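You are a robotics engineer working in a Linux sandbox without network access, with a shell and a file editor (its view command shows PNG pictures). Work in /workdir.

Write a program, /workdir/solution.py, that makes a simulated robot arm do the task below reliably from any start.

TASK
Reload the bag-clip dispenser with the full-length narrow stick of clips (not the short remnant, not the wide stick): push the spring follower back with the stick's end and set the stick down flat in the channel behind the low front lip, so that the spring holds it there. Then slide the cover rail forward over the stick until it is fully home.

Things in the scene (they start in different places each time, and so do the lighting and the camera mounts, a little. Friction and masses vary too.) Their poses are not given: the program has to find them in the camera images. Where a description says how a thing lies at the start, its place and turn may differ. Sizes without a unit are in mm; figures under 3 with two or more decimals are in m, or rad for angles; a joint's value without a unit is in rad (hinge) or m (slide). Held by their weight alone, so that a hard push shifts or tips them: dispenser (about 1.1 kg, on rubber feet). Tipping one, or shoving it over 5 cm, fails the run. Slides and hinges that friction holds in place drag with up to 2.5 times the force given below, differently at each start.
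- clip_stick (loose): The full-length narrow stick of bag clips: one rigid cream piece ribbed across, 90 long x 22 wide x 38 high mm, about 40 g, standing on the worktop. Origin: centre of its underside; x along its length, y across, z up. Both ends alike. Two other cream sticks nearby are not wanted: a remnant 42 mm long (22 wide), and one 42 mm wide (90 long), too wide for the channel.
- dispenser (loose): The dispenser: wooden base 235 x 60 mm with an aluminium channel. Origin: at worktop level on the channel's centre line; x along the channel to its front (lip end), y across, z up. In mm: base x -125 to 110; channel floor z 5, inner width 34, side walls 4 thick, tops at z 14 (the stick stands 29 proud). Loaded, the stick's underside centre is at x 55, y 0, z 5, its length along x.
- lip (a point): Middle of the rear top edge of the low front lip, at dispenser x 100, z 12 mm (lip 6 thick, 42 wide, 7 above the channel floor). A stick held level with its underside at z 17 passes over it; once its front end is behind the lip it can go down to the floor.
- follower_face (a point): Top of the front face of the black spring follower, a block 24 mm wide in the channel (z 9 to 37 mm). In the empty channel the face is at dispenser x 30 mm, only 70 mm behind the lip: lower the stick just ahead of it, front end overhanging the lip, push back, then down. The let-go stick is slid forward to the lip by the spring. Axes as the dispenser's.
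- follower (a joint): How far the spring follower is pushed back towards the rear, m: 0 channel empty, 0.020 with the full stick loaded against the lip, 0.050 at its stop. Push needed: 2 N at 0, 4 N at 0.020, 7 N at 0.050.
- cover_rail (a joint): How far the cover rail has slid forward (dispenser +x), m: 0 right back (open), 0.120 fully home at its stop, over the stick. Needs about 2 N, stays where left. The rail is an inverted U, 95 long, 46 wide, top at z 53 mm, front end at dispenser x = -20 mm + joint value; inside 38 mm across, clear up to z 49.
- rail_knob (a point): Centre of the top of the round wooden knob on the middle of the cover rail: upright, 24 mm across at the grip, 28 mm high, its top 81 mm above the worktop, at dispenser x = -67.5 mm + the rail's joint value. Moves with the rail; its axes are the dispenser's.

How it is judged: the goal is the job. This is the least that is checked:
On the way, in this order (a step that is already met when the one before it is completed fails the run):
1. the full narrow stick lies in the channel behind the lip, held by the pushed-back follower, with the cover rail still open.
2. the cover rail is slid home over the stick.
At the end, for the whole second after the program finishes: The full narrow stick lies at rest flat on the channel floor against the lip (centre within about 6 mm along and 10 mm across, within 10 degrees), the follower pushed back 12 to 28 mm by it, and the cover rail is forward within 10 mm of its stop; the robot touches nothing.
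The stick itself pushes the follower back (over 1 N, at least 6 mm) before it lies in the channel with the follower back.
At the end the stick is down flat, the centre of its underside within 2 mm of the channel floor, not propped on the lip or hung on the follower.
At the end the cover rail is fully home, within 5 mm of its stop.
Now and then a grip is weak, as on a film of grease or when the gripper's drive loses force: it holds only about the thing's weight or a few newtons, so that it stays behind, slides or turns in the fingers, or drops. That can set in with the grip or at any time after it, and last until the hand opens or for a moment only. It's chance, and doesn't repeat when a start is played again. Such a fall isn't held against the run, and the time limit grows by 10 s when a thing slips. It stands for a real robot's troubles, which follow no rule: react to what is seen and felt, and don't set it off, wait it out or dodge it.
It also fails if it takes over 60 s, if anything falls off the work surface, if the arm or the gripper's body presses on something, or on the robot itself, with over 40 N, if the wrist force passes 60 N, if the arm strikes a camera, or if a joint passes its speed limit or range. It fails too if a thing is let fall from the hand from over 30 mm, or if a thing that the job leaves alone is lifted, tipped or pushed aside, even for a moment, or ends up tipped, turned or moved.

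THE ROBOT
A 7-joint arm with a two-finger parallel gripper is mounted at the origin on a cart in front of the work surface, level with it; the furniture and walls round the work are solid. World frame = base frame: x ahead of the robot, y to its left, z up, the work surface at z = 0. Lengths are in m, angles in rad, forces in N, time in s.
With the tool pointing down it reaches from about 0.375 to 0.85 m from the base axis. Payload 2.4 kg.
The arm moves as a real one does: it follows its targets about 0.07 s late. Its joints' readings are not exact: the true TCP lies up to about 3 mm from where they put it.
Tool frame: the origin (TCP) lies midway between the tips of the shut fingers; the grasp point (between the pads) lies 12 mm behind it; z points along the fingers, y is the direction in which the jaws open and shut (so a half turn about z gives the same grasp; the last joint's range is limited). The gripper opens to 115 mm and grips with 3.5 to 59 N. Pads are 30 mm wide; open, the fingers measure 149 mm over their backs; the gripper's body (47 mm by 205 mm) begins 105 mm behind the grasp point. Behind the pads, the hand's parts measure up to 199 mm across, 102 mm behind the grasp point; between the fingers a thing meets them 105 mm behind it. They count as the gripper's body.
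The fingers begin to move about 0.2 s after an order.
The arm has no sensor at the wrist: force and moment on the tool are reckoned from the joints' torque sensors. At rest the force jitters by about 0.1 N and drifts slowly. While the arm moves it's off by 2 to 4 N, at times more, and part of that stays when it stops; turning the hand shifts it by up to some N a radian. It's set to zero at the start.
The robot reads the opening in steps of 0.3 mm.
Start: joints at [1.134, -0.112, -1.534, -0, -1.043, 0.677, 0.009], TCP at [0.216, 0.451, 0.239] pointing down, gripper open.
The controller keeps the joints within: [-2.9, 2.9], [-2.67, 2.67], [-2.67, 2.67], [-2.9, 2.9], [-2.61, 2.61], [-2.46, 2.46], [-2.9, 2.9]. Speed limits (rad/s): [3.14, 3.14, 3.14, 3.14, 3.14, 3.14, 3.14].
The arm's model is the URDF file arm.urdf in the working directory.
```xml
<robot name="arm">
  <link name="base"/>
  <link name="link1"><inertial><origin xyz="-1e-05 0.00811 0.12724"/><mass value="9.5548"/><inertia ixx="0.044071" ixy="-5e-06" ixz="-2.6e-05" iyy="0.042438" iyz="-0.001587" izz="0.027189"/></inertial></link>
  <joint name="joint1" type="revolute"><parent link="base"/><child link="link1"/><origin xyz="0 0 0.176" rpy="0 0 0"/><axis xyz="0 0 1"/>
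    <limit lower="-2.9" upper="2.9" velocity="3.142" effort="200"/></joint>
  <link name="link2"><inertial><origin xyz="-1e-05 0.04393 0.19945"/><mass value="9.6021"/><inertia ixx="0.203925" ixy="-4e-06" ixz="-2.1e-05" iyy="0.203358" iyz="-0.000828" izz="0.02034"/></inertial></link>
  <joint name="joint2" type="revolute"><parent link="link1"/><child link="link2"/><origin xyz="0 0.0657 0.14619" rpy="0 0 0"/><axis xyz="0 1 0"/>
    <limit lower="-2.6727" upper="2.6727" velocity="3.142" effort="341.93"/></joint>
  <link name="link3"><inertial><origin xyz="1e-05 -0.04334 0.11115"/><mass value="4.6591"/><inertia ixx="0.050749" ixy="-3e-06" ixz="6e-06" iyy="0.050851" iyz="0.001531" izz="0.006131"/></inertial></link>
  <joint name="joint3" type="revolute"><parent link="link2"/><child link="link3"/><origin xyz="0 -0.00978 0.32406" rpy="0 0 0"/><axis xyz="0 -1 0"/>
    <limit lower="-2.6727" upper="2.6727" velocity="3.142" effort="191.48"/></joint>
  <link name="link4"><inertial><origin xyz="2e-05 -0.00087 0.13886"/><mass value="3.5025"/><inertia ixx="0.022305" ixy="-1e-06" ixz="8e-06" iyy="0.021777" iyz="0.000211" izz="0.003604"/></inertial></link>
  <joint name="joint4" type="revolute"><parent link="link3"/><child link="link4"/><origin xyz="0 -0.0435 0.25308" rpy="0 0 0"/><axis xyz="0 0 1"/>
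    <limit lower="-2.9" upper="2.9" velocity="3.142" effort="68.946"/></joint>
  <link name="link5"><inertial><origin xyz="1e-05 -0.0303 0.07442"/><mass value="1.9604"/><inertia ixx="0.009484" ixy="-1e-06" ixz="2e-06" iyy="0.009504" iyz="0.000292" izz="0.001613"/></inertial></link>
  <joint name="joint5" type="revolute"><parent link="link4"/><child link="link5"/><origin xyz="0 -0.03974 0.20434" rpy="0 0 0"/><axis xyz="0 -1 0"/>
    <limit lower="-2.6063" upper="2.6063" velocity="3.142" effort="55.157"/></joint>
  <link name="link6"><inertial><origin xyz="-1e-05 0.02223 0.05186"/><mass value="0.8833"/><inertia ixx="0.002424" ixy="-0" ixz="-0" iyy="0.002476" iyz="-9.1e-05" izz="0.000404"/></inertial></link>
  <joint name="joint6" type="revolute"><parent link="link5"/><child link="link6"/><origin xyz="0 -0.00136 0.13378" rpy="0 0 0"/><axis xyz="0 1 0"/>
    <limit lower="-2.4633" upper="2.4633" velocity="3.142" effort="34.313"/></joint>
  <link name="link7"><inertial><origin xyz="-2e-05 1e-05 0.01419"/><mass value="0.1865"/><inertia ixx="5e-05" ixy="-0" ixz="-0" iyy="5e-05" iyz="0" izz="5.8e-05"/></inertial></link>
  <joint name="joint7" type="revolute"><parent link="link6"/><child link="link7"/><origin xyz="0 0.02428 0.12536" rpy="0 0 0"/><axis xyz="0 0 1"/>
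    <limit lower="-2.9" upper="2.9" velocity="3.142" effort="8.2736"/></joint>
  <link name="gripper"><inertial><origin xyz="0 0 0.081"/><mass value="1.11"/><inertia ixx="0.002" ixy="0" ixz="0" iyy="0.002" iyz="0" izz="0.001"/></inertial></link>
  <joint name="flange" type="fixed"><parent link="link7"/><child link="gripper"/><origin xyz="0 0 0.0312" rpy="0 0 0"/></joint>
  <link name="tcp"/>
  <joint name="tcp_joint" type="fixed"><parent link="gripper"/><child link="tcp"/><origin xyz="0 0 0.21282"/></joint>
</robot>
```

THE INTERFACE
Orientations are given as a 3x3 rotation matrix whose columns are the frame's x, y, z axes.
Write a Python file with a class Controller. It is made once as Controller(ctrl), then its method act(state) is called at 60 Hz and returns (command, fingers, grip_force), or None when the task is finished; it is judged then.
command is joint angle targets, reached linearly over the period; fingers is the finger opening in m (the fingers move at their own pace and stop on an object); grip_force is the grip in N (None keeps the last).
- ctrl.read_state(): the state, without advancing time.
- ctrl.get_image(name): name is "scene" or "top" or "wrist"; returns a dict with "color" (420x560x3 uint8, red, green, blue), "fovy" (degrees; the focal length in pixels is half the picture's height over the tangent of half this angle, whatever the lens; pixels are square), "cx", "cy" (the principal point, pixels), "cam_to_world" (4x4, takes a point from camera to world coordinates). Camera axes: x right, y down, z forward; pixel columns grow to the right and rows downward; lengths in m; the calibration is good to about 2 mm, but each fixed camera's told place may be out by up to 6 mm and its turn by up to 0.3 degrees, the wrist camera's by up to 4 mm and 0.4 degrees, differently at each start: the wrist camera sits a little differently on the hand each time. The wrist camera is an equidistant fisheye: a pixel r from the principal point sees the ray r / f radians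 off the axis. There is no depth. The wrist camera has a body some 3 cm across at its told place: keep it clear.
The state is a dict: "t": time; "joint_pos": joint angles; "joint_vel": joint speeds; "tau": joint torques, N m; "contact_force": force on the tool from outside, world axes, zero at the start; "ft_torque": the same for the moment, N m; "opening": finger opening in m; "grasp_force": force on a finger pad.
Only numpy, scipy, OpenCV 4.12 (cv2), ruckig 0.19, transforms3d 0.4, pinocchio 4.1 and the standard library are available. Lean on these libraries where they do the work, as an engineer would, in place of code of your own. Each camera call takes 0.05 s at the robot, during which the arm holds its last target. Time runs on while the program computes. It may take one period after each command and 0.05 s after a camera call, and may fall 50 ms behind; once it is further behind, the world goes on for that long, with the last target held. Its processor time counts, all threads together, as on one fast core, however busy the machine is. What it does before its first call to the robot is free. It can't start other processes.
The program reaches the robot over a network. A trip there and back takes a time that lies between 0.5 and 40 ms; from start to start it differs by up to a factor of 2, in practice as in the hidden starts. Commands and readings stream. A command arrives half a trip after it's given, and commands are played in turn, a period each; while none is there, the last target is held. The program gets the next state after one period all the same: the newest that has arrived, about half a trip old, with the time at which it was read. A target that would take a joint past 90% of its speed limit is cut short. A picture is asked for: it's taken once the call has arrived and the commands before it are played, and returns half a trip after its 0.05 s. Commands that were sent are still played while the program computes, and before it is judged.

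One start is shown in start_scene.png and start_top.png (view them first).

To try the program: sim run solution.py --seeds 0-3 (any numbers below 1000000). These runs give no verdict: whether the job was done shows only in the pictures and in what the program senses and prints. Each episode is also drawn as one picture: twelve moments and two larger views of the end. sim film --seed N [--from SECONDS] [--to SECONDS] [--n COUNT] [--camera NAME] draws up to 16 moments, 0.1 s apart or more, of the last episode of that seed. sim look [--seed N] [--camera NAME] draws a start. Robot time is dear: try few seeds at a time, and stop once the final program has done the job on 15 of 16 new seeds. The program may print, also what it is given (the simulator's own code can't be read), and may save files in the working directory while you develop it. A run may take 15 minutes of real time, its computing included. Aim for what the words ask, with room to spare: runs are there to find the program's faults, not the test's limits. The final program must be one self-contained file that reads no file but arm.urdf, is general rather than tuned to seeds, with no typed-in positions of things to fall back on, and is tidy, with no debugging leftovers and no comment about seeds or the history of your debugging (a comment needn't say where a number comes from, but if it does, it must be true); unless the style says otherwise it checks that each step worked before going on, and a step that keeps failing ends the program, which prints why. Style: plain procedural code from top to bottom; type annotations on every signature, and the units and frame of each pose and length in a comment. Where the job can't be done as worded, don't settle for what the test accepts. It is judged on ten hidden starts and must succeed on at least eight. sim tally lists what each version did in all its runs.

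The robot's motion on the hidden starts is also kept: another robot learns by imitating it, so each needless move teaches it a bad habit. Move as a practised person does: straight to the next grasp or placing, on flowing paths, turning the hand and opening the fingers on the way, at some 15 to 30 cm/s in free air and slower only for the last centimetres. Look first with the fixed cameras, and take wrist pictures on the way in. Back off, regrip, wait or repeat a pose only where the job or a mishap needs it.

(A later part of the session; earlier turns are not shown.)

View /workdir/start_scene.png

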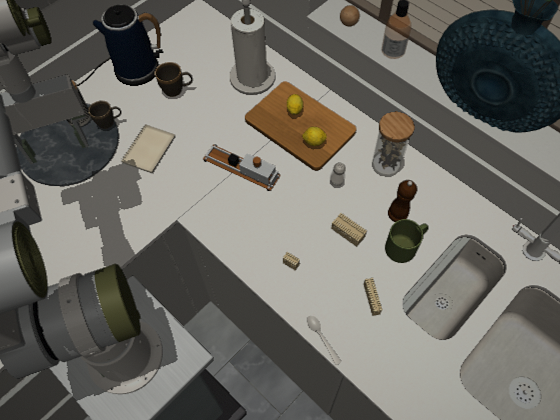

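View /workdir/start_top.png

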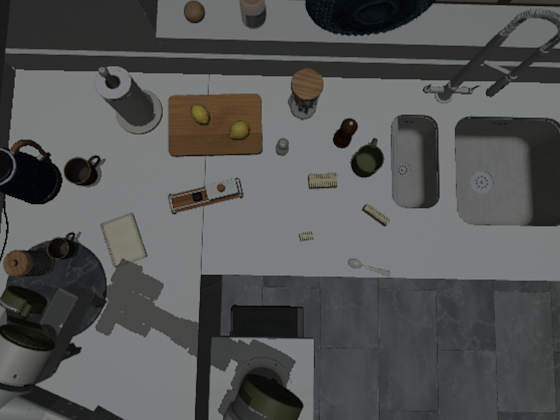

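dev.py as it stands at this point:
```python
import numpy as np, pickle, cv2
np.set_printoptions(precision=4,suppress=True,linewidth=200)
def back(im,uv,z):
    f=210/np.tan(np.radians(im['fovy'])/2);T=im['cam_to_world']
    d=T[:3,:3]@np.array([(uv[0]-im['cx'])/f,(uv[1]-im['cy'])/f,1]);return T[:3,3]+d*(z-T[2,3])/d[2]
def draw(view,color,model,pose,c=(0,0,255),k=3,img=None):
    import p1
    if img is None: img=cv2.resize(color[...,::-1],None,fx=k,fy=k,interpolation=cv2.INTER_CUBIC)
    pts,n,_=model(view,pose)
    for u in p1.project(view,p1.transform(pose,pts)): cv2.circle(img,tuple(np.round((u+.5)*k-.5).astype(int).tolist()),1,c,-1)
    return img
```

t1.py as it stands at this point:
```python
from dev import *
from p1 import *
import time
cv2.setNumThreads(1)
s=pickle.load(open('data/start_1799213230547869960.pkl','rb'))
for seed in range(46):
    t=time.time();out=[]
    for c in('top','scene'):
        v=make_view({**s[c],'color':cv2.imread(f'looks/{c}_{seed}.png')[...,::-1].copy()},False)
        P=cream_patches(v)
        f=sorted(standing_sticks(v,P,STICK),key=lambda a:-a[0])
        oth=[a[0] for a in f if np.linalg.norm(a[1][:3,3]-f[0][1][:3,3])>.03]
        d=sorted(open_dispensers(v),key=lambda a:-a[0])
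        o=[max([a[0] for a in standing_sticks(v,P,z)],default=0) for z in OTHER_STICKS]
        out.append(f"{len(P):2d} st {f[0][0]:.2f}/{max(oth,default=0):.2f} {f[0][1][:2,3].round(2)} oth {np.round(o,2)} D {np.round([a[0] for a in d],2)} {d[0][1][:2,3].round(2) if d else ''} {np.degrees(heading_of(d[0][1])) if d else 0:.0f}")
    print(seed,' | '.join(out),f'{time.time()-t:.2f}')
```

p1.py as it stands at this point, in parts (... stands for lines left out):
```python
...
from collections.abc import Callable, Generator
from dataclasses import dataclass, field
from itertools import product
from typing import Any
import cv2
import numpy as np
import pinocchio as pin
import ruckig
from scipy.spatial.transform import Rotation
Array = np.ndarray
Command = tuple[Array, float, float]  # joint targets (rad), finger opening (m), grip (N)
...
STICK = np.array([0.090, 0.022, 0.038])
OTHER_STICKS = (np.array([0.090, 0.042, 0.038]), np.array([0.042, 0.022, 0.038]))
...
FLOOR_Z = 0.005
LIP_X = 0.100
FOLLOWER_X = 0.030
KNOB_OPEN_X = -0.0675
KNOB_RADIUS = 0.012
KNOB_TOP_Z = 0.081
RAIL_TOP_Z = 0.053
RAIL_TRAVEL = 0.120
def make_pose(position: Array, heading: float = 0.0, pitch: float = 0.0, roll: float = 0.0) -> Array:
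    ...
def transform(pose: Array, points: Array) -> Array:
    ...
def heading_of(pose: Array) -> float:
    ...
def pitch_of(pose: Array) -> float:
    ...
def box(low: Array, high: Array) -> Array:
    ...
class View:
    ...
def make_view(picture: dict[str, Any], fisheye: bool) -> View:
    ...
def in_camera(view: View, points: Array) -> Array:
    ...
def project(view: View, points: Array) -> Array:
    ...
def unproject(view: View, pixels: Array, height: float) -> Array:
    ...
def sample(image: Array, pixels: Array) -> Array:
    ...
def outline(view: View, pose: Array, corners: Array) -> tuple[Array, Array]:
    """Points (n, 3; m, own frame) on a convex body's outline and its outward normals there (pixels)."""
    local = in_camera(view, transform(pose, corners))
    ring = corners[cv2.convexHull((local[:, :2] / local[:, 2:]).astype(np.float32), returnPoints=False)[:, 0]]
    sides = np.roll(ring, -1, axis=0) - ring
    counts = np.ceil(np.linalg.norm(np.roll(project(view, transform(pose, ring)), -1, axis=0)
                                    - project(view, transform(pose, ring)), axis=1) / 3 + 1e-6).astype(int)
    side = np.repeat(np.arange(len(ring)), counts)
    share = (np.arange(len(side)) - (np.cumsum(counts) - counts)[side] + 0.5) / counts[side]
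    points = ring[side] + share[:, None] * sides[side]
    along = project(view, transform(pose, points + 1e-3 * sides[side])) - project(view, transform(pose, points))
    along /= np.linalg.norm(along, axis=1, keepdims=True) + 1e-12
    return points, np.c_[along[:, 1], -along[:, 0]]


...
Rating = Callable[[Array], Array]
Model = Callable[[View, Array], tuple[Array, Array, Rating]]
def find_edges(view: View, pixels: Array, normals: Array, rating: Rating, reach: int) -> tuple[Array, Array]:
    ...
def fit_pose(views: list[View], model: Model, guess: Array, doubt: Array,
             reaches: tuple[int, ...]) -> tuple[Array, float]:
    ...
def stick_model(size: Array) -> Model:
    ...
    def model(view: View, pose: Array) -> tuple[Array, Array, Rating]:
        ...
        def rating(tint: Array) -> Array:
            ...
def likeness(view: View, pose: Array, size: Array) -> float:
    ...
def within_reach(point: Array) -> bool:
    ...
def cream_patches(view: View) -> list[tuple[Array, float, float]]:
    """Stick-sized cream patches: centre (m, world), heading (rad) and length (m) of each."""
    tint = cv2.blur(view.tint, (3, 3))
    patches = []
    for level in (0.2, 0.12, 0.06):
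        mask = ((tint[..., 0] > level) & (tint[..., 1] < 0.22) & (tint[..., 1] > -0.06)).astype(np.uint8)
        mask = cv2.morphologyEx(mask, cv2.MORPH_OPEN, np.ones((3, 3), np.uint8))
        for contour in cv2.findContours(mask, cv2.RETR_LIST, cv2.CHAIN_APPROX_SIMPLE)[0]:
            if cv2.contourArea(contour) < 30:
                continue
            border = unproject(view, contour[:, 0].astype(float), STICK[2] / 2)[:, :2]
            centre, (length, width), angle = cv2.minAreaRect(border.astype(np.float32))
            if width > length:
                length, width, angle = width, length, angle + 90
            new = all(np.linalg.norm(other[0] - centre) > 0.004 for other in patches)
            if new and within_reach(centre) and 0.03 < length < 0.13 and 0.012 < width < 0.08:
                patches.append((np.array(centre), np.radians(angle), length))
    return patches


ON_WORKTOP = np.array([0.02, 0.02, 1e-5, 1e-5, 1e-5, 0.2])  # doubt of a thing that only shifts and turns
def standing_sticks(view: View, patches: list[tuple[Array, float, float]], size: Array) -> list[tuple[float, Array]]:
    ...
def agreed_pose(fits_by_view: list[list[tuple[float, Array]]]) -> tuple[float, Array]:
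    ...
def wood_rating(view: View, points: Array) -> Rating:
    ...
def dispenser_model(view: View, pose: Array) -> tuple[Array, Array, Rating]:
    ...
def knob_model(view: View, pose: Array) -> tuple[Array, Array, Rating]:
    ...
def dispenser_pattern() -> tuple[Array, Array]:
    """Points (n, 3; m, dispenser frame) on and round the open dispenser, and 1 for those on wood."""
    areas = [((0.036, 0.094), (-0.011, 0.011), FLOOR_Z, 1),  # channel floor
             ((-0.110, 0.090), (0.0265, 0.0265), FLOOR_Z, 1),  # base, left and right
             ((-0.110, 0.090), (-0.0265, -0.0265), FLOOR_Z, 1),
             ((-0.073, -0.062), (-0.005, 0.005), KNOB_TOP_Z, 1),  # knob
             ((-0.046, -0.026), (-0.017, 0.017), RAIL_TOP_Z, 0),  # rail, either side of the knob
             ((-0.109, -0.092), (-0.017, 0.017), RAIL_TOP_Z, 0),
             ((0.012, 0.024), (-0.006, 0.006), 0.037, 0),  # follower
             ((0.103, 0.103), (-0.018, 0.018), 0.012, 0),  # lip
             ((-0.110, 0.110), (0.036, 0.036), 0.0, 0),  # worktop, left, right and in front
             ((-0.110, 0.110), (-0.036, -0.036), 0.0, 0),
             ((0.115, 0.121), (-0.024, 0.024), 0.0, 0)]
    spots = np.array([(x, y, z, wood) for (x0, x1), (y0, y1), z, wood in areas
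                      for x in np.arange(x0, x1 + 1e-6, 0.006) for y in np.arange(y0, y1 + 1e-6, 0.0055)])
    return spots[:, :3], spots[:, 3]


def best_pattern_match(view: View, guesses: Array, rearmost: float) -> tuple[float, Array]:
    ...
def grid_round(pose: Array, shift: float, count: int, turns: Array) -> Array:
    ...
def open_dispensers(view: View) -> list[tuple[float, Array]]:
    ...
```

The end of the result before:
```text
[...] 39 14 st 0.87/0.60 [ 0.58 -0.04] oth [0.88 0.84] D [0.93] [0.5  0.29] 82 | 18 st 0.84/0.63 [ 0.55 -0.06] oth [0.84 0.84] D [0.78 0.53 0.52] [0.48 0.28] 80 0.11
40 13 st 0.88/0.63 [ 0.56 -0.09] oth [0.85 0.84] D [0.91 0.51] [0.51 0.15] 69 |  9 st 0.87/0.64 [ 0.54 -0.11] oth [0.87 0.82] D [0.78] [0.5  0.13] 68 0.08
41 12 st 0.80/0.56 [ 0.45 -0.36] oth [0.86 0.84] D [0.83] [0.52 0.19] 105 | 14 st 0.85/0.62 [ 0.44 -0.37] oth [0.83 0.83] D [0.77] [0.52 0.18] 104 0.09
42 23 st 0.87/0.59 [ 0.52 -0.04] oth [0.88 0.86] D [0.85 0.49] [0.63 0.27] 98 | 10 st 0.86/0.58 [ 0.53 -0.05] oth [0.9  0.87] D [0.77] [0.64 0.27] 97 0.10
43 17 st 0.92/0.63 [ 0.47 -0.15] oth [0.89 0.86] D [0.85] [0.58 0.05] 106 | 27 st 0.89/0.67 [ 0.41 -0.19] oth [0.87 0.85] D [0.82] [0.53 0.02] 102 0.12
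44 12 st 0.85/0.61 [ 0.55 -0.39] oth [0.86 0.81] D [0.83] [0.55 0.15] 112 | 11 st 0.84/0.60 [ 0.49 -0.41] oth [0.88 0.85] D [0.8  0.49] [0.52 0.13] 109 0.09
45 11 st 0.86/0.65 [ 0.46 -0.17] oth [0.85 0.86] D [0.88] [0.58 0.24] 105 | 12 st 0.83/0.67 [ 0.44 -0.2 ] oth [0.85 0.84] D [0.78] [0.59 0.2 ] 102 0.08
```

```bash
cd /workdir; cat > t2.py <<'E'
from dev import *
from p1 import *
import time
cv2.setNumThreads(1)
s=pickle.load(open('data/start_1799213230547869960.pkl','rb'))
tiles=[]
for seed,c in((6,'top'),(33,'scene')):
    col=cv2.imread(f'looks/{c}_{seed}.png')[...,::-1].copy()
    v=make_view({**s[c],'color':col},False);P=cream_patches(v);img=None
    for sc,p in standing_sticks(v,P,STICK):
        img=draw(v,col,stick_model(STICK),p,img=img);u=project(v,p[:3,3]).astype(int);print(sc,p[:2,3],v.tint[u[1]-1:u[1]+2,u[0]-1:u[0]+2].mean((0,1)))
    tiles.append(img[450:1000,700:1250])
log,ims=pickle.load(open('data/survey.pkl','rb'))
top=make_view(s['top'],False);sc=make_view(s['scene'],False)
_,D=agreed_pose([open_dispensers(v) for v in(top,sc)]);_,S=agreed_pose([standing_sticks(v,cream_patches(v),STICK) for v in(top,sc)])
print(D[:3,3],heading_of(D),S[:3,3],heading_of(S))
for i in (0,1,2,3,4):
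    t=time.time();v=make_view(ims[i][1],True)
    q,g=best_pattern_match(v,grid_round(D,.018,13,np.radians([-3,0,3])),-.02)
    d,f=fit_pose([v],dispenser_model,g,np.array([.005,.005,.003,.003,.003,.05]),(5,3,2))
    print(i,'D',round(q,2),d[:3,3],heading_of(d),transform(d,[.1,0,0]),f,time.time()-t)
    img=draw(v,ims[i][1]['color'],dispenser_model,d)
    if i>=3:
        t=time.time();p,f=fit_pose([v],stick_model(STICK),S,np.array([.02,.02,.003,1e-5,1e-5,.2]),(18,8,3,2));print('  S',p[:3,3],heading_of(p),f,likeness(v,p,STICK),time.time()-t)
        draw(v,None,stick_model(STICK),p,img=img)
        k,f=fit_pose([v],knob_model,d@make_pose([KNOB_OPEN_X,0,0]),np.array([.01,.01,1e-5,1e-5,1e-5,1e-5]),(6,3,2));print('  K',(np.linalg.inv(d)@k)[:3,3],f)
    tiles.append({0:img[400:950,700:1250],1:img[400:950,700:1250],2:img[180:730,650:1200],3:img[400:950,650:1200],4:img[400:950,650:1200]}[i])
tiles.append(img[130:680,0:550])
cv2.imwrite('m1.png',np.vstack([np.hstack(tiles[:4]),np.hstack(tiles[4:])]))
E
python t2.py
```

View /workdir/m1.png

```text
0.4411945395168706 [0.6874 0.5792] [0.202  0.0638]
0.3754351519957945 [ 0.8769 -0.2171] [0.1627 0.1093]
0.48201110942147773 [ 0.4844 -0.0675] [0.0747 0.0036]
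0.45464729908242735 [ 0.5017 -0.0571] [0.0904 0.0117]
0.6489824227337669 [ 0.4272 -0.1485] [0.2168 0.031 ]
0.39293751383582015 [0.8209 0.276 ] [1.0691 0.0273]
[0.5022 0.0837 0.    ] 1.1868238913561444 [ 0.5727 -0.1101  0.019 ] 0.6781785774155039
0 D 0.92 [ 0.4976  0.0729 -0.0003] 1.1775322713420067 [ 0.5359  0.1653 -0.0003] 0.8762886597938144 0.01409602165222168
1 D 0.78 [0.5021 0.0832 0.0009] 1.177823145773289 [0.5404 0.1756 0.0009] 0.6313725490196078 0.011012077331542969
2 D 0.97 [0.5026 0.0825 0.0009] 1.1797167471499048 [0.5407 0.175  0.0009] 0.8977272727272727 0.013509988784790039
3 D 0.89 [ 0.4972  0.0793 -0.0018] 1.178416223226508 [ 0.5354  0.1717 -0.0018] 0.7361111111111112 0.012582540512084961
  S [ 0.5705 -0.1135  0.0151] 0.6664786762005572 0.9764705882352941 0.9638544095411384 0.0031337738037109375
  K [-0.0612 -0.0002 -0.    ] 0.5681818181818182
4 D 0.86 [ 0.4972  0.08   -0.0017] 1.1797556442221 [ 0.5353  0.1724 -0.0017] 0.6895161290322581 0.014617681503295898
  S [ 0.5708 -0.1136  0.0164] 0.6657762050928671 0.9626168224299065 0.9645860684294204 0.0033843517303466797
  K [-0.0618  0.0009 -0.    ] 0.6071428571428571
```

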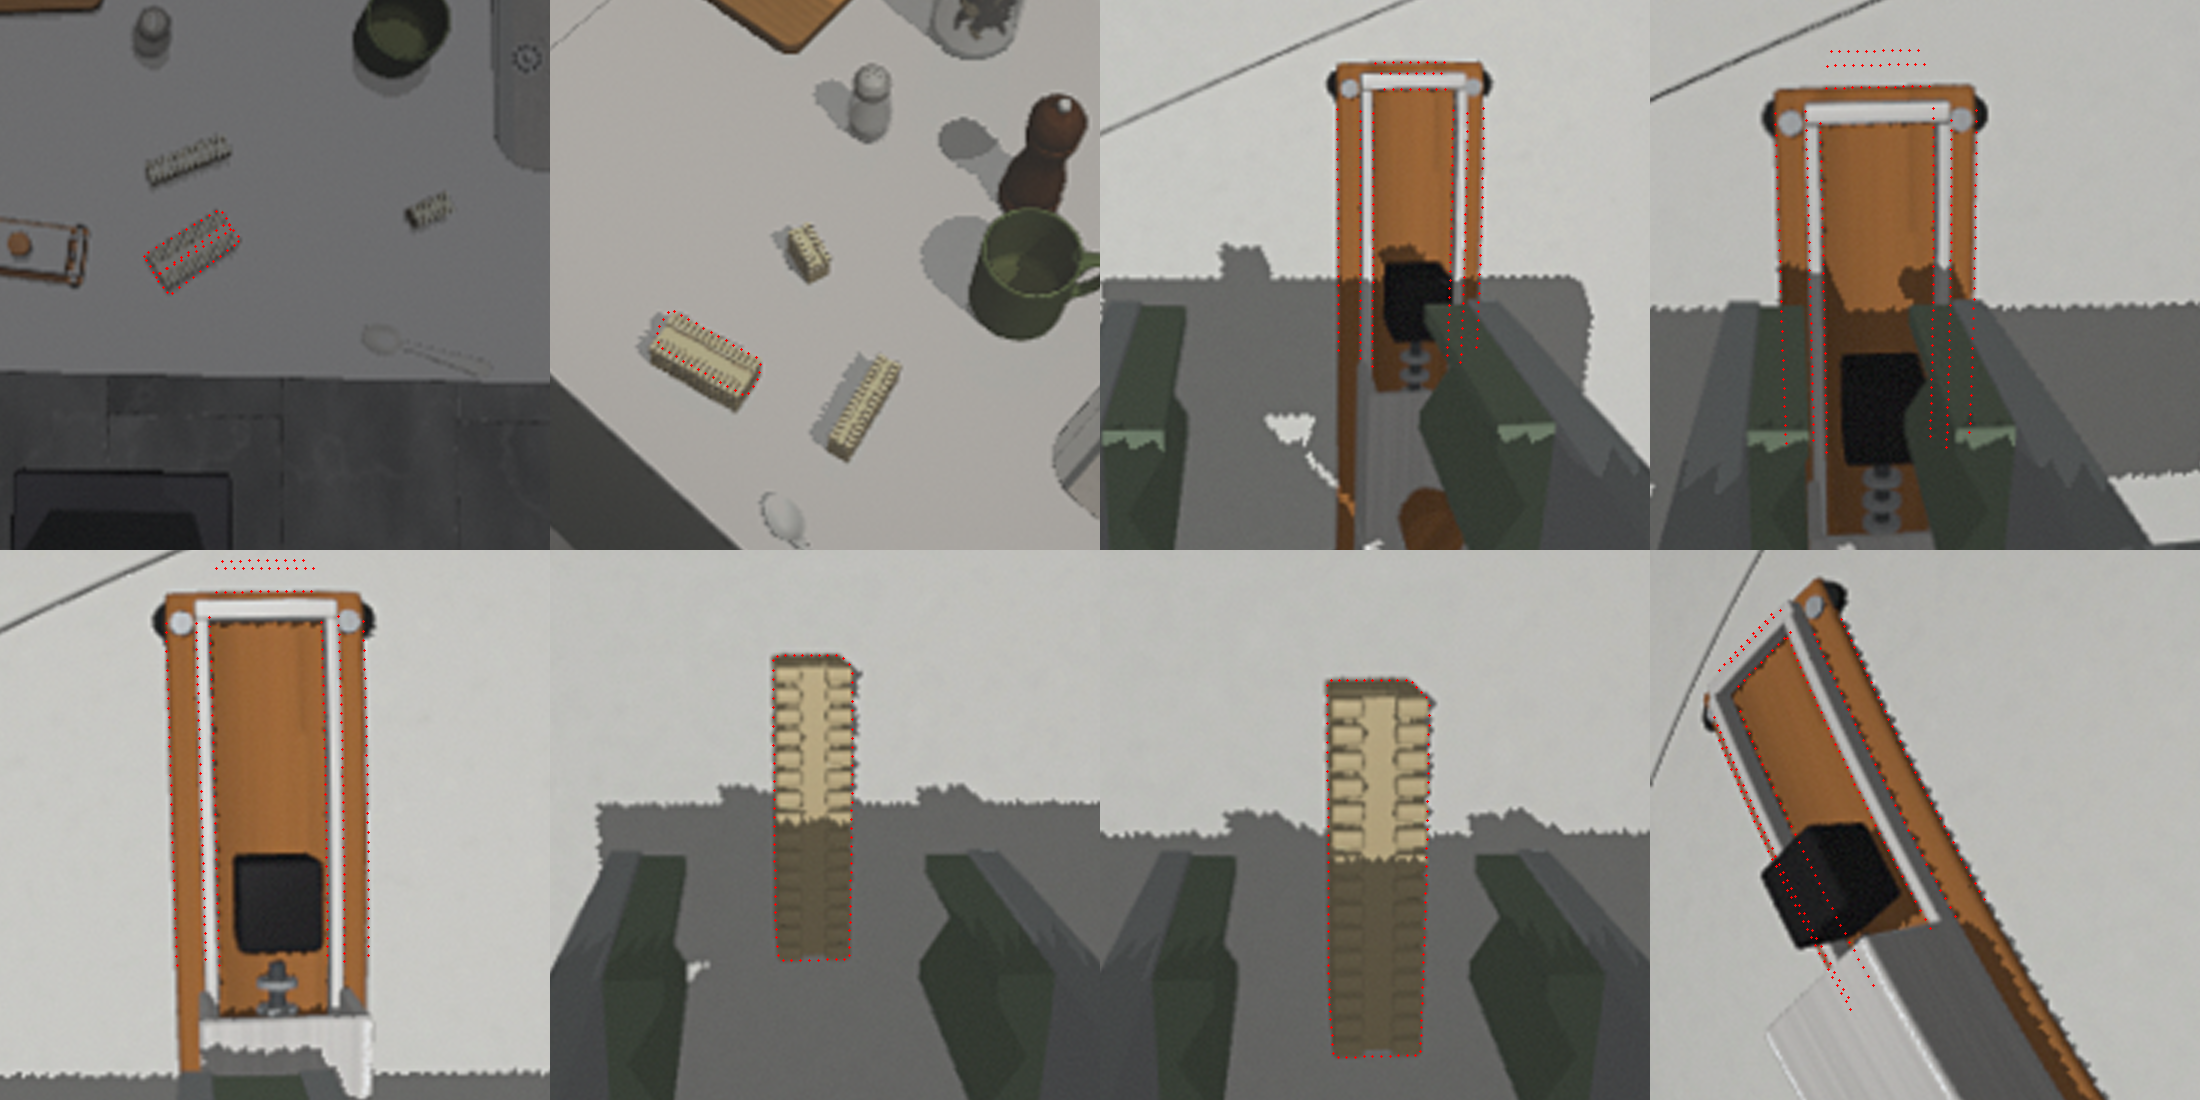

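```bash
cd /workdir; python - <<'E'
s=open('p1.py').read()
s=s.replace("new = all(np.linalg.norm(other[0] - centre) > 0.004 for other in patches)","new = all(np.linalg.norm(other[0] - centre) + abs(other[2] - length) > 0.006 for other in patches)")
s=s.replace("""[((0.036, 0.094), (-0.011, 0.011), FLOOR_Z, 1),  # channel floor
""","""[((0.037, 0.097), (-0.011, 0.011), FLOOR_Z, 1),  # channel floor
             ((0.108, 0.108), (-0.022, 0.022), FLOOR_Z, 1),  # base, in front of the lip
""")
s=s.replace("((0.012, 0.024), (-0.006, 0.006), 0.037, 0)","((0.014, 0.026), (-0.008, 0.009), 0.037, 0)").replace("((0.115, 0.121), (-0.024, 0.024), 0.0, 0)","((0.113, 0.119), (-0.022, 0.022), 0.0, 0)")
s=s.replace("""    counts = np.ceil(np.linalg.norm(np.roll(project(view, transform(pose, ring)), -1, axis=0)
                                    - project(view, transform(pose, ring)), axis=1) / 3 + 1e-6).astype(int)
""","""    pixels = project(view, transform(pose, ring))
    counts = 1 + (np.linalg.norm(np.roll(pixels, -1, axis=0) - pixels, axis=1) / 3).astype(int)
""")
s+='''

def refine_dispenser(view: View, guess: Array) -> tuple[Array, float]:
    """The dispenser's pose in a wrist view, from the fixed cameras' guess; and the share of outline found."""
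    _, pose = best_pattern_match(view, grid_round(guess, 0.02, 11, np.radians([-2, 2])), 0.0)
    _, pose = best_pattern_match(view, grid_round(pose, 0.006, 9, np.radians([-1.5, 0, 1.5])), 0.0)
    return fit_pose([view], dispenser_model, pose, np.array([0.005, 0.005, 0.003, 0.002, 0.002, 0.05]), (4, 3, 2))
'''
open('p1.py','w').write(s)
s=open('t2.py').read()
s=s.replace("q,g=best_pattern_match(v,grid_round(D,.018,13,np.radians([-3,0,3])),-.02)","q=0").replace("fit_pose([v],dispenser_model,g,np.array([.005,.005,.003,.003,.003,.05]),(5,3,2))","refine_dispenser(v,D)")
open('t2.py','w').write(s)
E
python t2.py; python t1.py | awk '{print $1,$4,$0}' | grep -o '^[0-9]* \|st [0-9./]*\|D \[[^]]*\]' | paste -sd' ' | fold -w 200
cat > p2.py <<'E'


# ---------------------------------------------------------------- the arm

PERIOD = 1 / 60
HAND_TO_TOOL = np.diag([-1.0, 1.0, -1.0, 1.0])
TURN_RADIUS = 0.15  # m of travel that a turn of 1 rad counts as when a stroke is timed
FAST, CAREFUL, CREEP = 0.28, 0.07, 0.015  # m/s
GRIP_FORCE = 40.0


class Mishap(Exception):
    """A step did not work; it may be tried again."""


@dataclass
class Stroke:
    """A straight move of the hand. Strokes that overlap in time add up to a flowing path."""
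    step: Array  # change of place (m, world; rad)
    length: float  # m
    profile: ruckig.Trajectory  # distance (m) against time
    time: float = 0.0


@dataclass
class Robot:
    ctrl: Any
    model: pin.Model
    data: pin.Data
    state: dict[str, Any] = field(default_factory=dict)
    joints: Array = field(default_factory=lambda: np.zeros(7))  # last targets, rad
    posture: Array = field(default_factory=lambda: np.zeros(7))  # joints that the spare freedom leans to, rad
    goal: Array = field(default_factory=lambda: np.zeros(5))  # place at which the strokes will end
    strokes: list[Stroke] = field(default_factory=list)
    fingers: float = 0.0  # ordered opening, m
    holding: float = 0.0  # width of the thing that should be between the fingers, m
    camera_error: Array = field(default_factory=lambda: np.zeros(3))  # told less true place; m, hand frame
    camera_mount: Array = field(default_factory=lambda: np.eye(4))  # told wrist camera frame to hand frame


Steps = Generator[Command, None, Any]


def hand_pose(robot: Robot, joints: Array) -> Array:
    """The hand's pose at the given joint angles (rad)."""
    pin.framesForwardKinematics(robot.model, robot.data, joints)
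    return robot.data.oMf[robot.model.getFrameId("tcp")].homogeneous @ HAND_TO_TOOL


def place_of(robot: Robot, pose: Array) -> Array:
    """The place (m, world; rad) for a hand pose, with the heading that keeps the last joint nearest zero."""
    bearing = np.arctan2(pose[1, 3], pose[0, 3])
    heading = bearing + (heading_of(pose) - bearing + np.pi) % (2 * np.pi) - np.pi
    return np.r_[pose[:3, 3], heading, pitch_of(pose)]


def measured_place(robot: Robot) -> Array:
    """The hand's place (m, world; rad) by the joints' readings."""
    return place_of(robot, hand_pose(robot, robot.state["joint_pos"]))


def solve_joints(robot: Robot, place: Array) -> Array:
    """Joint angles (rad) next to the last targets that put the hand at a place (m, world; rad)."""
    target, joints = make_pose(place[:3], *place[3:]), robot.joints
    lean = 0.01 * min(len(robot.strokes), 1) * (robot.posture - joints) * [0, 1, 1, 1, 1, 1, 0]
    for bias in (lean, 0 * lean, 0 * lean):
        pose = hand_pose(robot, joints)
        error = np.r_[target[:3, 3] - pose[:3, 3], pin.log3(target[:3, :3] @ pose[:3, :3].T)]
        jacobian = pin.computeFrameJacobian(robot.model, robot.data, joints, robot.model.getFrameId("tcp"),
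                                            pin.LOCAL_WORLD_ALIGNED)
        joints = joints + bias + jacobian.T @ np.linalg.solve(jacobian @ jacobian.T + 1e-4 * np.eye(6),
                                                              error - jacobian @ bias)
    return np.clip(joints, robot.model.lowerPositionLimit + 0.03, robot.model.upperPositionLimit - 0.03)


def start_stroke(robot: Robot, goal: Array, speed: float) -> None:
    """Add a stroke, at up to a speed (m/s), from where the present ones end to a place (m, world; rad)."""
    step = goal - robot.goal
    length = max(np.linalg.norm(step[:3]), TURN_RADIUS * np.abs(step[3:]).max(), 1e-6)
    request = ruckig.InputParameter(1)
    request.current_position, request.target_position = [0.0], [length]
    request.max_velocity, request.max_acceleration, request.max_jerk = [speed], [0.8], [min(4.0, 0.3 + 20 * speed)]
    profile = ruckig.Trajectory(1)
    ruckig.Ruckig(1).calculate(request, profile)
    robot.strokes.append(Stroke(step, length, profile))
    robot.goal = goal.copy()


def ordered_place(robot: Robot) -> Array:
    """The place (m, world; rad) that the strokes have reached."""
    return robot.goal - sum(s.step * (1 - s.profile.at_time(s.time)[0][0] / s.length) for s in robot.strokes)


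def time_left(robot: Robot) -> float:
    """Time until all strokes have ended."""
    return max((stroke.profile.duration - stroke.time for stroke in robot.strokes), default=0.0)


def tick(robot: Robot, pace: float = 1.0) -> Steps:
    """Play the strokes for one period, at a share of their speed; a thing lost from the fingers is a mishap."""
    for stroke in robot.strokes:
        stroke.time += pace * PERIOD
    robot.strokes = [stroke for stroke in robot.strokes if stroke.time < stroke.profile.duration]
    robot.joints = solve_joints(robot, ordered_place(robot))
    yield robot.joints, robot.fingers, GRIP_FORCE
    if robot.state["opening"] < robot.holding - 0.005:
        robot.holding = 0.0
        yield from brake(robot)
        raise Mishap("the fingers lost their hold")


def brake(robot: Robot) -> Steps:
    """Slow to a stop along the present path."""
    for pace in np.linspace(1, 0, 14)[1:-1]:
        yield from tick(robot, pace)
    robot.goal, robot.strokes = ordered_place(robot), []


def follow(robot: Robot, early: float = 0.0) -> Steps:
    """Play the strokes until they are within some time of their end."""
    while time_left(robot) > early:
        yield from tick(robot)


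def move(robot: Robot, goal: Array, speed: float, early: float = 0.0) -> Steps:
    """Move to a place (m, world; rad); go on some time early, so that the next stroke blends in."""
    start_stroke(robot, goal, speed)
    yield from follow(robot, early)


def wait(robot: Robot, duration: float, done: Callable[[], bool] = lambda: False) -> Steps:
    """Let time pass, at most until a condition is met."""
    for _ in range(round(duration / PERIOD)):
        if done():
            return
        yield from tick(robot)


def move_to_contact(robot: Robot, goal: Array, speed: float, force: float) -> Steps:
    """Move towards a place (m, world; rad) until resistance has grown by a force; gives whether it did."""
    direction = (goal - robot.goal)[:3] / np.linalg.norm((goal - robot.goal)[:3])
    start_stroke(robot, goal, speed)
    felt = [-robot.state["contact_force"] @ direction]
    for _ in range(round((time_left(robot) + 0.2) / PERIOD)):
        yield from tick(robot)
        felt.append(-robot.state["contact_force"] @ direction)
        if np.mean(felt[-2:]) > np.median(felt) + force:
            ordered = ordered_place(robot)
            lead = direction * ((ordered - measured_place(robot))[:3] @ direction)
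            robot.goal, robot.strokes = ordered, []
            start_stroke(robot, ordered - np.r_[0.7 * lead, 0, 0], FAST)
            return True
    return False


def grip(robot: Robot, width: float) -> Steps:
    """Close the fingers on a thing of the given width (m) as the hand comes to rest."""
    robot.fingers = 0.0
    yield from wait(robot, 1.5, lambda: robot.state["grasp_force"] > 0.6 * GRIP_FORCE)
    yield from follow(robot)
    if abs(robot.state["opening"] - width) > 0.004:
        raise Mishap(f"the fingers closed to {robot.state['opening'] * 1000:.0f} mm, not {width * 1000:.0f} mm")
    robot.holding = width


def release(robot: Robot, opening: float) -> Steps:
    """Open the fingers to a width (m) and wait until they are clear of the thing."""
    clear = min(robot.state["opening"] + 0.008, opening - 0.002)
    robot.holding, robot.fingers = 0.0, opening
    yield from wait(robot, 1.5, lambda: robot.state["opening"] > clear)


def wrist_view(robot: Robot) -> View:
    """Take a wrist picture; its camera pose is corrected by what is known of the camera's error."""
    view = make_view(robot.ctrl.get_image("wrist"), fisheye=True)
    view.pose[:3, 3] -= hand_in(robot, view)[:3, :3] @ robot.camera_error
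    return view


def hand_in(robot: Robot, view: View) -> Array:
    """The hand's pose when a wrist view was taken."""
    return view.pose @ np.linalg.inv(robot.camera_mount) @ make_pose(robot.camera_error)
E
cat > p3.py <<'E'


# ---------------------------------------------------------------- the job

STICK_OPENING = 0.052  # m between the fingers on the way to the stick and to the knob
GRIP_OFFSET = np.array([0.0, 0.0, -0.003])  # TCP; m, stick frame
HOVER = 0.085  # m of the TCP above its gripping height
CARRY_Z = 0.100  # stick's underside, clear of the knob; m, world
PUSH_Z = 0.018  # stick's underside, clear of the lip; m, dispenser frame
FOLLOWER_GAP = 0.008  # m between the stick's rear end and the follower on the way down
LIP_GAP = 0.005  # m between the stick's front end and the lip on the way down
KNOB_GRIP_Z = 0.061  # TCP; m, dispenser frame
UP = np.array([0.0, 0.0, 1.0, 0.0, 0.0])
IN_HAND = np.array([0.010, 0.004, 0.003, 1e-5, 0.03, 0.01])  # doubt of a stick between the pads


def survey(robot: Robot) -> tuple[Array, Array]:
    """Poses of the dispenser and of the full narrow stick, from the fixed cameras."""
    views = [make_view(robot.ctrl.get_image(name), fisheye=False) for name in ("top", "scene")]
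    score, dispenser = agreed_pose([open_dispensers(view) for view in views])
    if score < 0.4:
        raise Mishap("the fixed cameras do not show the open dispenser")
    score, stick = agreed_pose([standing_sticks(view, cream_patches(view), STICK) for view in views])
    if score < 0.4:
        raise Mishap("the fixed cameras do not show the full narrow stick")
    return dispenser, stick


def easier_way_round(robot: Robot, pose: Array, next_heading: float) -> Array:
    """A hand pose or its half turn: the one within the last joint's range that needs less turning."""
    def effort(option: Array) -> float:
        x, y, _, heading, _ = place_of(robot, option)
        beyond_range = abs(heading - np.arctan2(y, x)) > 2.6
        return abs(heading - robot.goal[3]) + abs(next_heading - heading) + 10 * beyond_range

    return min(pose, pose @ make_pose(np.zeros(3), np.pi), key=effort)


def pick_stick(robot: Robot, stick: Array, dispenser: Array) -> Steps:
    """Grip the stick, standing at about the given pose; gives its pose in the hand's frame."""
    stick = easier_way_round(robot, stick, place_of(robot, dispenser)[3])
    robot.fingers = STICK_OPENING
    yield from move(robot, place_of(robot, stick @ make_pose(GRIP_OFFSET)) + HOVER * UP, FAST, early=0.2)
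    view = wrist_view(robot)
    stick, found = fit_pose([view], stick_model(STICK), stick, np.array([0.02, 0.02, 0.003, 1e-5, 1e-5, 0.2]),
                            (20, 10, 4, 2))
    note(robot, "stick", view, stick_model(STICK), stick, found)
    if found < 0.6:
        raise Mishap("the wrist camera does not show the stick where it should be")
    target = place_of(robot, stick @ make_pose(GRIP_OFFSET))
    target[2] = STICK[2] / 2 + GRIP_OFFSET[2]
    start_stroke(robot, target + HOVER * UP, CAREFUL)
    yield from move(robot, target, 0.18, early=0.2)
    yield from grip(robot, STICK[1])
    view = wrist_view(robot)
    hand = hand_in(robot, view)
    stick, found = fit_pose([view], stick_model(STICK), stick, IN_HAND * [1, 1, 0.1, 1, 0.1, 1], (12, 5, 2))
    held = np.linalg.inv(hand) @ stick
    note(robot, "gripped", view, stick_model(STICK), stick, found, held)
    robot.camera_error[1] += held[1, 3]
    held[1, 3] = 0.0
    return held


def check_hold(robot: Robot, view: View, held: Array) -> Array:
    """The stick's pose in the hand's frame in a wrist view, given what it was."""
    hand = hand_in(robot, view)
    stick, found = fit_pose([view], stick_model(STICK), hand @ held, IN_HAND * [1, 0.1, 1, 1, 1, 0.1], (10, 4, 2))
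    now = np.linalg.inv(hand) @ stick
    note(robot, "held", view, stick_model(STICK), stick, found, now)
    return now


def load_stick(robot: Robot, held: Array, dispenser: Array) -> Steps:
    """Carry the stick over, push the follower back with it and set it down; gives the dispenser's pose."""
    def place_for(x: float, z: float) -> Array:
        """The hand's place with the stick's underside centre at x and z (m, dispenser frame)."""
        place = place_of(robot, dispenser @ make_pose([x - held[0, 3], 0, 0]))
        place[2], place[4] = z + STICK[2] / 2 + GRIP_OFFSET[2], 0
        return place

    entry_x, pushed_x = FOLLOWER_X + FOLLOWER_GAP + STICK[0] / 2, LIP_X - LIP_GAP - STICK[0] / 2
    yield from move(robot, robot.goal + CARRY_Z * UP, FAST, early=0.4)
    yield from move(robot, place_for(entry_x - 0.04, CARRY_Z), FAST, early=0.2)
    view = wrist_view(robot)
    dispenser, found = refine_dispenser(view, dispenser)
    note(robot, "dispenser", view, dispenser_model, dispenser, found)
    check_hold(robot, view, held)
    start_stroke(robot, place_for(entry_x, CARRY_Z), FAST)
    yield from move(robot, place_for(entry_x, PUSH_Z), 0.15, early=0.15)
    yield from move(robot, place_for(pushed_x, PUSH_Z), CAREFUL)
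    view = wrist_view(robot)
    dispenser, found = fit_pose([view], dispenser_model, dispenser, np.array([0.003, 0.003, 0.001, 1e-5, 1e-5, 0.005]), (4, 2))
    note(robot, "dispenser", view, dispenser_model, dispenser, found)
    check_hold(robot, view, held)
    start_stroke(robot, place_for(pushed_x, PUSH_Z), CAREFUL)
    yield from move(robot, place_for(pushed_x, FLOOR_Z + 0.004), 0.04, early=0.12)
    touched = yield from move_to_contact(robot, place_for(pushed_x, FLOOR_Z - 0.005), CREEP, 6.0)
    print("floor", touched, measured_place(robot)[2] - place_for(0, FLOOR_Z)[2])
    check_hold(robot, wrist_view(robot), held)
    yield from release(robot, STICK_OPENING)
    yield from move(robot, robot.goal + (KNOB_GRIP_Z + 0.004 - robot.goal[2]) * UP, FAST, early=0.35)
    return dispenser


def close_rail(robot: Robot, dispenser: Array) -> Steps:
    def place_for(x: float) -> Array:
        place = place_of(robot, dispenser @ make_pose([x, 0, 0]))
        place[2], place[4] = KNOB_GRIP_Z, 0
        return place
    yield from move(robot, place_for(KNOB_OPEN_X), FAST, early=0.1)
    view = wrist_view(robot)
    dispenser, found = fit_pose([view], dispenser_model, dispenser, np.array([0.003, 0.003, 0.001, 1e-5, 1e-5, 0.005]), (4, 2))
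    note(robot, "dispenser", view, dispenser_model, dispenser, found)
    stick, found = fit_pose([view], stick_model(STICK), dispenser @ make_pose([0.055, 0, 0.024]), np.array([0.01, 0.005, 0.002, 1e-5, 0.05, 0.1]), (8, 4, 2))
    note(robot, "seated", view, stick_model(STICK), stick, found, np.linalg.inv(dispenser) @ stick)
    knob, found = fit_pose([view], knob_model, dispenser @ make_pose([KNOB_OPEN_X, 0, 0]), np.array([0.01, 0.005, 1e-5, 1e-5, 1e-5, 1e-5]), (10, 4, 2))
    note(robot, "knob", view, knob_model, knob, found, np.linalg.inv(dispenser) @ knob)
    start_stroke(robot, place_for(KNOB_OPEN_X), CAREFUL)
    yield from grip(robot, 2 * KNOB_RADIUS)
    yield from move(robot, place_for(KNOB_OPEN_X + RAIL_TRAVEL - 0.006), 0.15, early=0.15)
    touched = yield from move_to_contact(robot, place_for(KNOB_OPEN_X + RAIL_TRAVEL + 0.004), CREEP, 5.0)
    print("stop", touched, np.linalg.inv(dispenser) @ np.r_[measured_place(robot)[:3], 1])
    yield from release(robot, STICK_OPENING)
    view = wrist_view(robot)
    d2, found = fit_pose([view], dispenser_model, dispenser, np.array([0.003, 0.003, 0.001, 1e-5, 1e-5, 0.005]), (4, 2))
    note(robot, "dispenser", view, dispenser_model, d2, found)
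    knob, found = fit_pose([view], knob_model, dispenser @ make_pose([KNOB_OPEN_X + RAIL_TRAVEL, 0, 0]), np.array([0.01, 0.005, 1e-5, 1e-5, 1e-5, 1e-5]), (10, 4, 2))
    note(robot, "knob", view, knob_model, knob, found, np.linalg.inv(d2) @ knob)
    yield from move(robot, robot.goal + 0.05 * UP, FAST)


def job(robot: Robot) -> Steps:
    robot.joints = robot.posture = np.array(robot.state["joint_pos"])
    robot.goal, robot.fingers = measured_place(robot), robot.state["opening"]
    try:
        dispenser, stick = survey(robot)
        robot.camera_mount = np.linalg.inv(hand_pose(robot, robot.ctrl.read_state()["joint_pos"])) @ robot.ctrl.get_image("wrist")["cam_to_world"]
        print(robot.camera_mount)
        held = yield from pick_stick(robot, stick, dispenser)
        dispenser = yield from load_stick(robot, held, dispenser)
        yield from close_rail(robot, dispenser)
    except Mishap as mishap:
        print("Mishap", mishap)


def note(*a): pass


class Controller:
    def __init__(self, ctrl: Any) -> None:
        cv2.setNumThreads(1)
        model = pin.buildModelFromUrdf("arm.urdf")
        self.robot = Robot(ctrl, model, model.createData())
        self.steps = job(self.robot)

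    def act(self, state: dict[str, Any]) -> Command | None:
        self.robot.state = state
        return next(self.steps, None)
E
cat p1.py p2.py p3.py > solution.py
cat > trial.py <<'E'
import sys,os,time,pickle,zlib,numpy as np,cv2
sys.path.insert(0,'/workdir')
import solution as S
np.set_printoptions(precision=4,suppress=True,linewidth=200)
class Tap:
    def __init__(s,c): s.c=c;s.pics=[];s.t=0
    def read_state(s): return s.c.read_state()
    def get_image(s,n):
        p=s.c.get_image(n);s.pics.append((s.t,n,p));return p
class Controller(S.Controller):
    def __init__(s,c):
        s.tap=Tap(c);super().__init__(s.tap);s.log=[];s.notes=[];S.note=s.note
    def note(s,robot,name,view,model,pose,found,rel=None):
        p=pose if rel is None else rel
        print(f"{s.tap.t:.2f} {name} {np.round(p[:3,3]*1000,1)} h {np.degrees(S.heading_of(p)):.1f} p {np.degrees(S.pitch_of(p)):.1f} found {found:.2f}")
        s.notes.append((len(s.tap.pics)-1,name,S.project(view,S.transform(pose,model(view,pose)[0])),pose,view.pose))
    def act(s,st):
        s.tap.t=st['t'];o=super().act(st)
        if o is None:
            fn='data/run_%04d.pkl'%(zlib.crc32(s.tap.pics[0][2]['cam_to_world'].tobytes())%10000);print(fn)
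            pickle.dump((s.log,s.tap.pics,s.notes),open(fn,'wb'))
        else: s.log.append((st,o,S.ordered_place(s.robot),S.measured_place(s.robot)))
        return o
E
cat > show.py <<'E'
import sys,pickle,cv2,numpy as np
def tiles(fn,k=2,crop=(90,350,200,410)):
    log,pics,notes=pickle.load(open(f'data/run_{fn}.pkl','rb'));out=[]
    for i,(t,n,p) in enumerate(pics):
        ns=[x for x in notes if x[0]==i]
        if not ns: continue
        img=cv2.resize(p['color'][...,::-1],None,fx=k,fy=k,interpolation=cv2.INTER_CUBIC)
        for x in ns:
            for u in x[2]: cv2.circle(img,tuple(np.round((u+.5)*k-.5).astype(int).tolist()),1,{'dispenser':(255,0,0),'knob':(0,255,0)}.get(x[1],(0,0,255)),-1)
        img=img[int(crop[0]*k):int(crop[1]*k),int(crop[2]*k):int(crop[3]*k)].copy();cv2.putText(img,f'{fn} {t:.1f}',(5,20),0,.6,(255,0,255),2);out.append(img)
    return out
if __name__=='__main__':
    k=float(sys.argv[1]);n=int(sys.argv[2]);T=[]
    for f in sys.argv[3:]:
        t=tiles(f,k);T+=t+[t[0]*0]*(-len(t)%n)
    cv2.imwrite('m1.png',np.vstack([np.hstack(T[i:i+n]) for i in range(0,len(T),n)]))
E
sim run trial.py --seeds 0
```

```text
0.4411945395168706 [0.6874 0.5792] [0.202  0.0638]
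0.3754351519957945 [ 0.8769 -0.2171] [0.1627 0.1093]
0.16799812967021535 [0.4555 0.6576] [0.2142 0.084 ]
0.48201110942147773 [ 0.4844 -0.0675] [0.0747 0.0036]
0.45464729908242735 [ 0.5017 -0.0571] [0.0904 0.0117]
0.17830932958544454 [ 0.8706 -0.2253] [0.1615 0.0968]
0.6489824227337669 [ 0.4272 -0.1485] [0.2168 0.031 ]
0.39293751383582015 [0.8209 0.276 ] [1.0691 0.0273]
0.8555417485231694 [ 0.4856 -0.277 ] [0.2114 0.0243]
0.6921750621019769 [ 0.4193 -0.1516] [0.2033 0.0302]
[0.5002 0.0797 0.    ] 1.1868238913561444 [ 0.5727 -0.1101  0.019 ] 0.6781785774155039
0 D 0 [ 0.4977  0.0729 -0.0003] 1.1779390236661362 [ 0.5359  0.1653 -0.0003] 0.8762886597938144 0.010616302490234375
1 D 0 [0.4979 0.0733 0.0004] 1.175998225785547 [0.5364 0.1656 0.0004] 0.6944444444444444 0.011071205139160156
2 D 0 [0.4989 0.0737 0.0006] 1.1789406600075885 [0.5371 0.1661 0.0006] 0.9961832061068703 0.0104522705078125
3 D 0 [ 0.4972  0.079  -0.0015] 1.1781492239073472 [ 0.5355  0.1714 -0.0015] 0.7361111111111112 0.010596513748168945
  S [ 0.5705 -0.1135  0.0151] 0.6665383369575939 0.9764705882352941 0.9638709038167761 0.002549886703491211
  K [-0.061  -0.0003 -0.    ] 0.5454545454545454
4 D 0 [ 0.4974  0.0793 -0.001 ] 1.179600642483136 [ 0.5355  0.1718 -0.001 ] 0.7056451612903226 0.00983881950378418
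  S [ 0.5708 -0.1136  0.0164] 0.665783268912594 0.9626168224299065 0.9645860684294204 0.0026903152465820312
  K [-0.0657  0.0025 -0.    ] 0.12727272727272726
0  st 0.85/0.64 D [0.83] st 0.88/0.67 D [0.69] 1  st 0.87/0.68 D [0.82] st 0.86/0.64 D [0.72] 2  st 0.80/0.59 D [0.85] st 0.84/0.65 D [0.73] 3  st 0.85/0.57 D [0.75] st 0.84/0.63 D [0.72] 4  st 0.88/0
.60 D [0.85] st 0.87/0.68 D [0.75] 5  st 0.89/0.63 D [0.84] st 0.84/0.65 D [0.76] 6  st 0.48/0.44 D [0.8] st 0.86/0.61 D [0.74] 7  st 0.89/0.63 D [0.84] st 0.87/0.64 D [0.71 0.5 ] 8  st 0.91/0.60 D [0
.82] st 0.86/0.66 D [0.73] 9  st 0.88/0.61 D [0.86] st 0.89/0.65 D [0.76] 10  st 0.84/0.61 D [0.83] st 0.85/0.69 D [0.75] 11  st 0.85/0.65 D [0.91] st 0.84/0.70 D [0.72] 12  st 0.85/0.64 D [0.83] st 0
.83/0.63 D [0.68] 13  st 0.90/0.63 D [0.83] st 0.85/0.66 D [0.76] 14  st 0.85/0.68 D [0.73] st 0.87/0.65 D [0.69] 15  st 0.87/0.50 D [0.93] st 0.85/0.65 D [0.76 0.47] 16  st 0.88/0.60 D [0.77] st 0.86
/0.62 D [0.7] 17  st 0.83/0.65 D [0.73] st 0.86/0.65 D [0.7] 18  st 0.82/0.61 D [0.75] st 0.82/0.69 D [0.65] 19  st 0.79/0.70 D [0.81] st 0.82/0.67 D [0.65] 20  st 0.87/0.56 D [0.92] st 0.88/0.65 D [0
.78] 21  st 0.84/0.62 D [0.84] st 0.82/0.66 D [0.72 0.47] 22  st 0.82/0.66 D [0.77] st 0.86/0.75 D [0.73] 23  st 0.89/0.63 D [0.75] st 0.86/0.72 D [0.64] 24  st 0.82/0.60 D [0.82] st 0.87/0.64 D [0.74
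] 25  st 0.81/0.60 D [0.81] st 0.88/0.60 D [0.73] 26  st 0.82/0.63 D [0.8] st 0.85/0.70 D [0.75] 27  st 0.86/0.64 D [0.86] st 0.88/0.66 D [0.78] 28  st 0.85/0.61 D [0.75] st 0.83/0.72 D [0.62] 29  st 
0.80/0.64 D [0.85] st 0.83/0.60 D [0.72] 30  st 0.85/0.61 D [0.84] st 0.84/0.61 D [0.75] 31  st 0.84/0.55 D [0.74] st 0.81/0.68 D [0.64] 32  st 0.85/0.52 D [0.93] st 0.84/0.65 D [0.74] 33  st 0.81/0.5
6 D [0.77] st 0.86/0.69 D [0.63] 34  st 0.84/0.59 D [0.84] st 0.84/0.77 D [0.74] 35  st 0.82/0.72 D [0.86] st 0.88/0.66 D [0.75] 36  st 0.87/0.64 D [0.83] st 0.86/0.67 D [0.74] 37  st 0.82/0.63 D [0.8
4] st 0.79/0.68 D [0.71] 38  st 0.85/0.63 D [0.86] st 0.87/0.62 D [0.77] 39  st 0.87/0.60 D [0.83] st 0.84/0.63 D [0.69 0.48] 40  st 0.88/0.65 D [0.86] st 0.87/0.64 D [0.72] 41  st 0.80/0.67 D [0.74] 
st 0.85/0.62 D [0.68] 42  st 0.87/0.59 D [0.76] st 0.86/0.58 D [0.71] 43  st 0.92/0.63 D [0.83] st 0.89/0.67 D [0.78] 44  st 0.85/0.61 D [0.75] st 0.84/0.60 D [0.72] 45  st 0.86/0.65 D [0.86] st 0.83/
0.67 D [0.72]
seed 0: ran (15.86 s)
  peaks (forces smoothed over 0.04 s; joint_speed as a share of its limit): {'wrist_N': 23.06, 'joint_speed': 0.21}
  printed:
    [[ 0.0013 -0.9731 -0.2303  0.0716]
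     [-1.     -0.0012 -0.0003  0.0125]
     [ 0.0001  0.2303 -0.9731  0.1932]
     [ 0.      0.      0.      1.    ]]
    2.97 stick [ 570.9 -113.8   15.3] h 38.2 p -0.0 found 0.97
    4.28 gripped [ 0.  -0.5 -0.4] h 0.5 p -0.0 found 0.89
    6.11 dispenser [497.4  73.7  -0.6] h 67.5 p 0.0 found 0.52
    6.11 held [0.3 0.3 2.2] h 0.5 p -0.9 found 0.89
    7.90 dispenser [497.1  73.9   0.8] h 67.6 p 0.0 found 0.28
    7.90 held [0.2 0.3 2.5] h 0.5 p -0.7 found 0.89
    floor True 0.005744127284692192
    8.93 held [0.6 0.3 2.8] h 0.5 p -1.2 found 0.91
    10.59 dispenser [498.1  73.4   1.3] h 67.7 p 0.0 found 0.86
    10.59 seated [54.6 -1.3 25.9] h 0.6 p -0.0 found 0.77
    10.59 knob [-68.6  -0.8   0. ] h 0.0 p -0.0 found 0.58
    stop False [0.0474 0.0003 0.06   1.    ]
    13.72 dispenser [497.9  75.7   1.4] h 67.7 p 0.0 found 0.10
    13.72 knob [47.7  0.  -0.1] h 0.0 p 0.0 found 0.58
    data/run_7842.pkl
seed 0 drawn, picture: /workdir/pics/film_4_0.png
1 run
```

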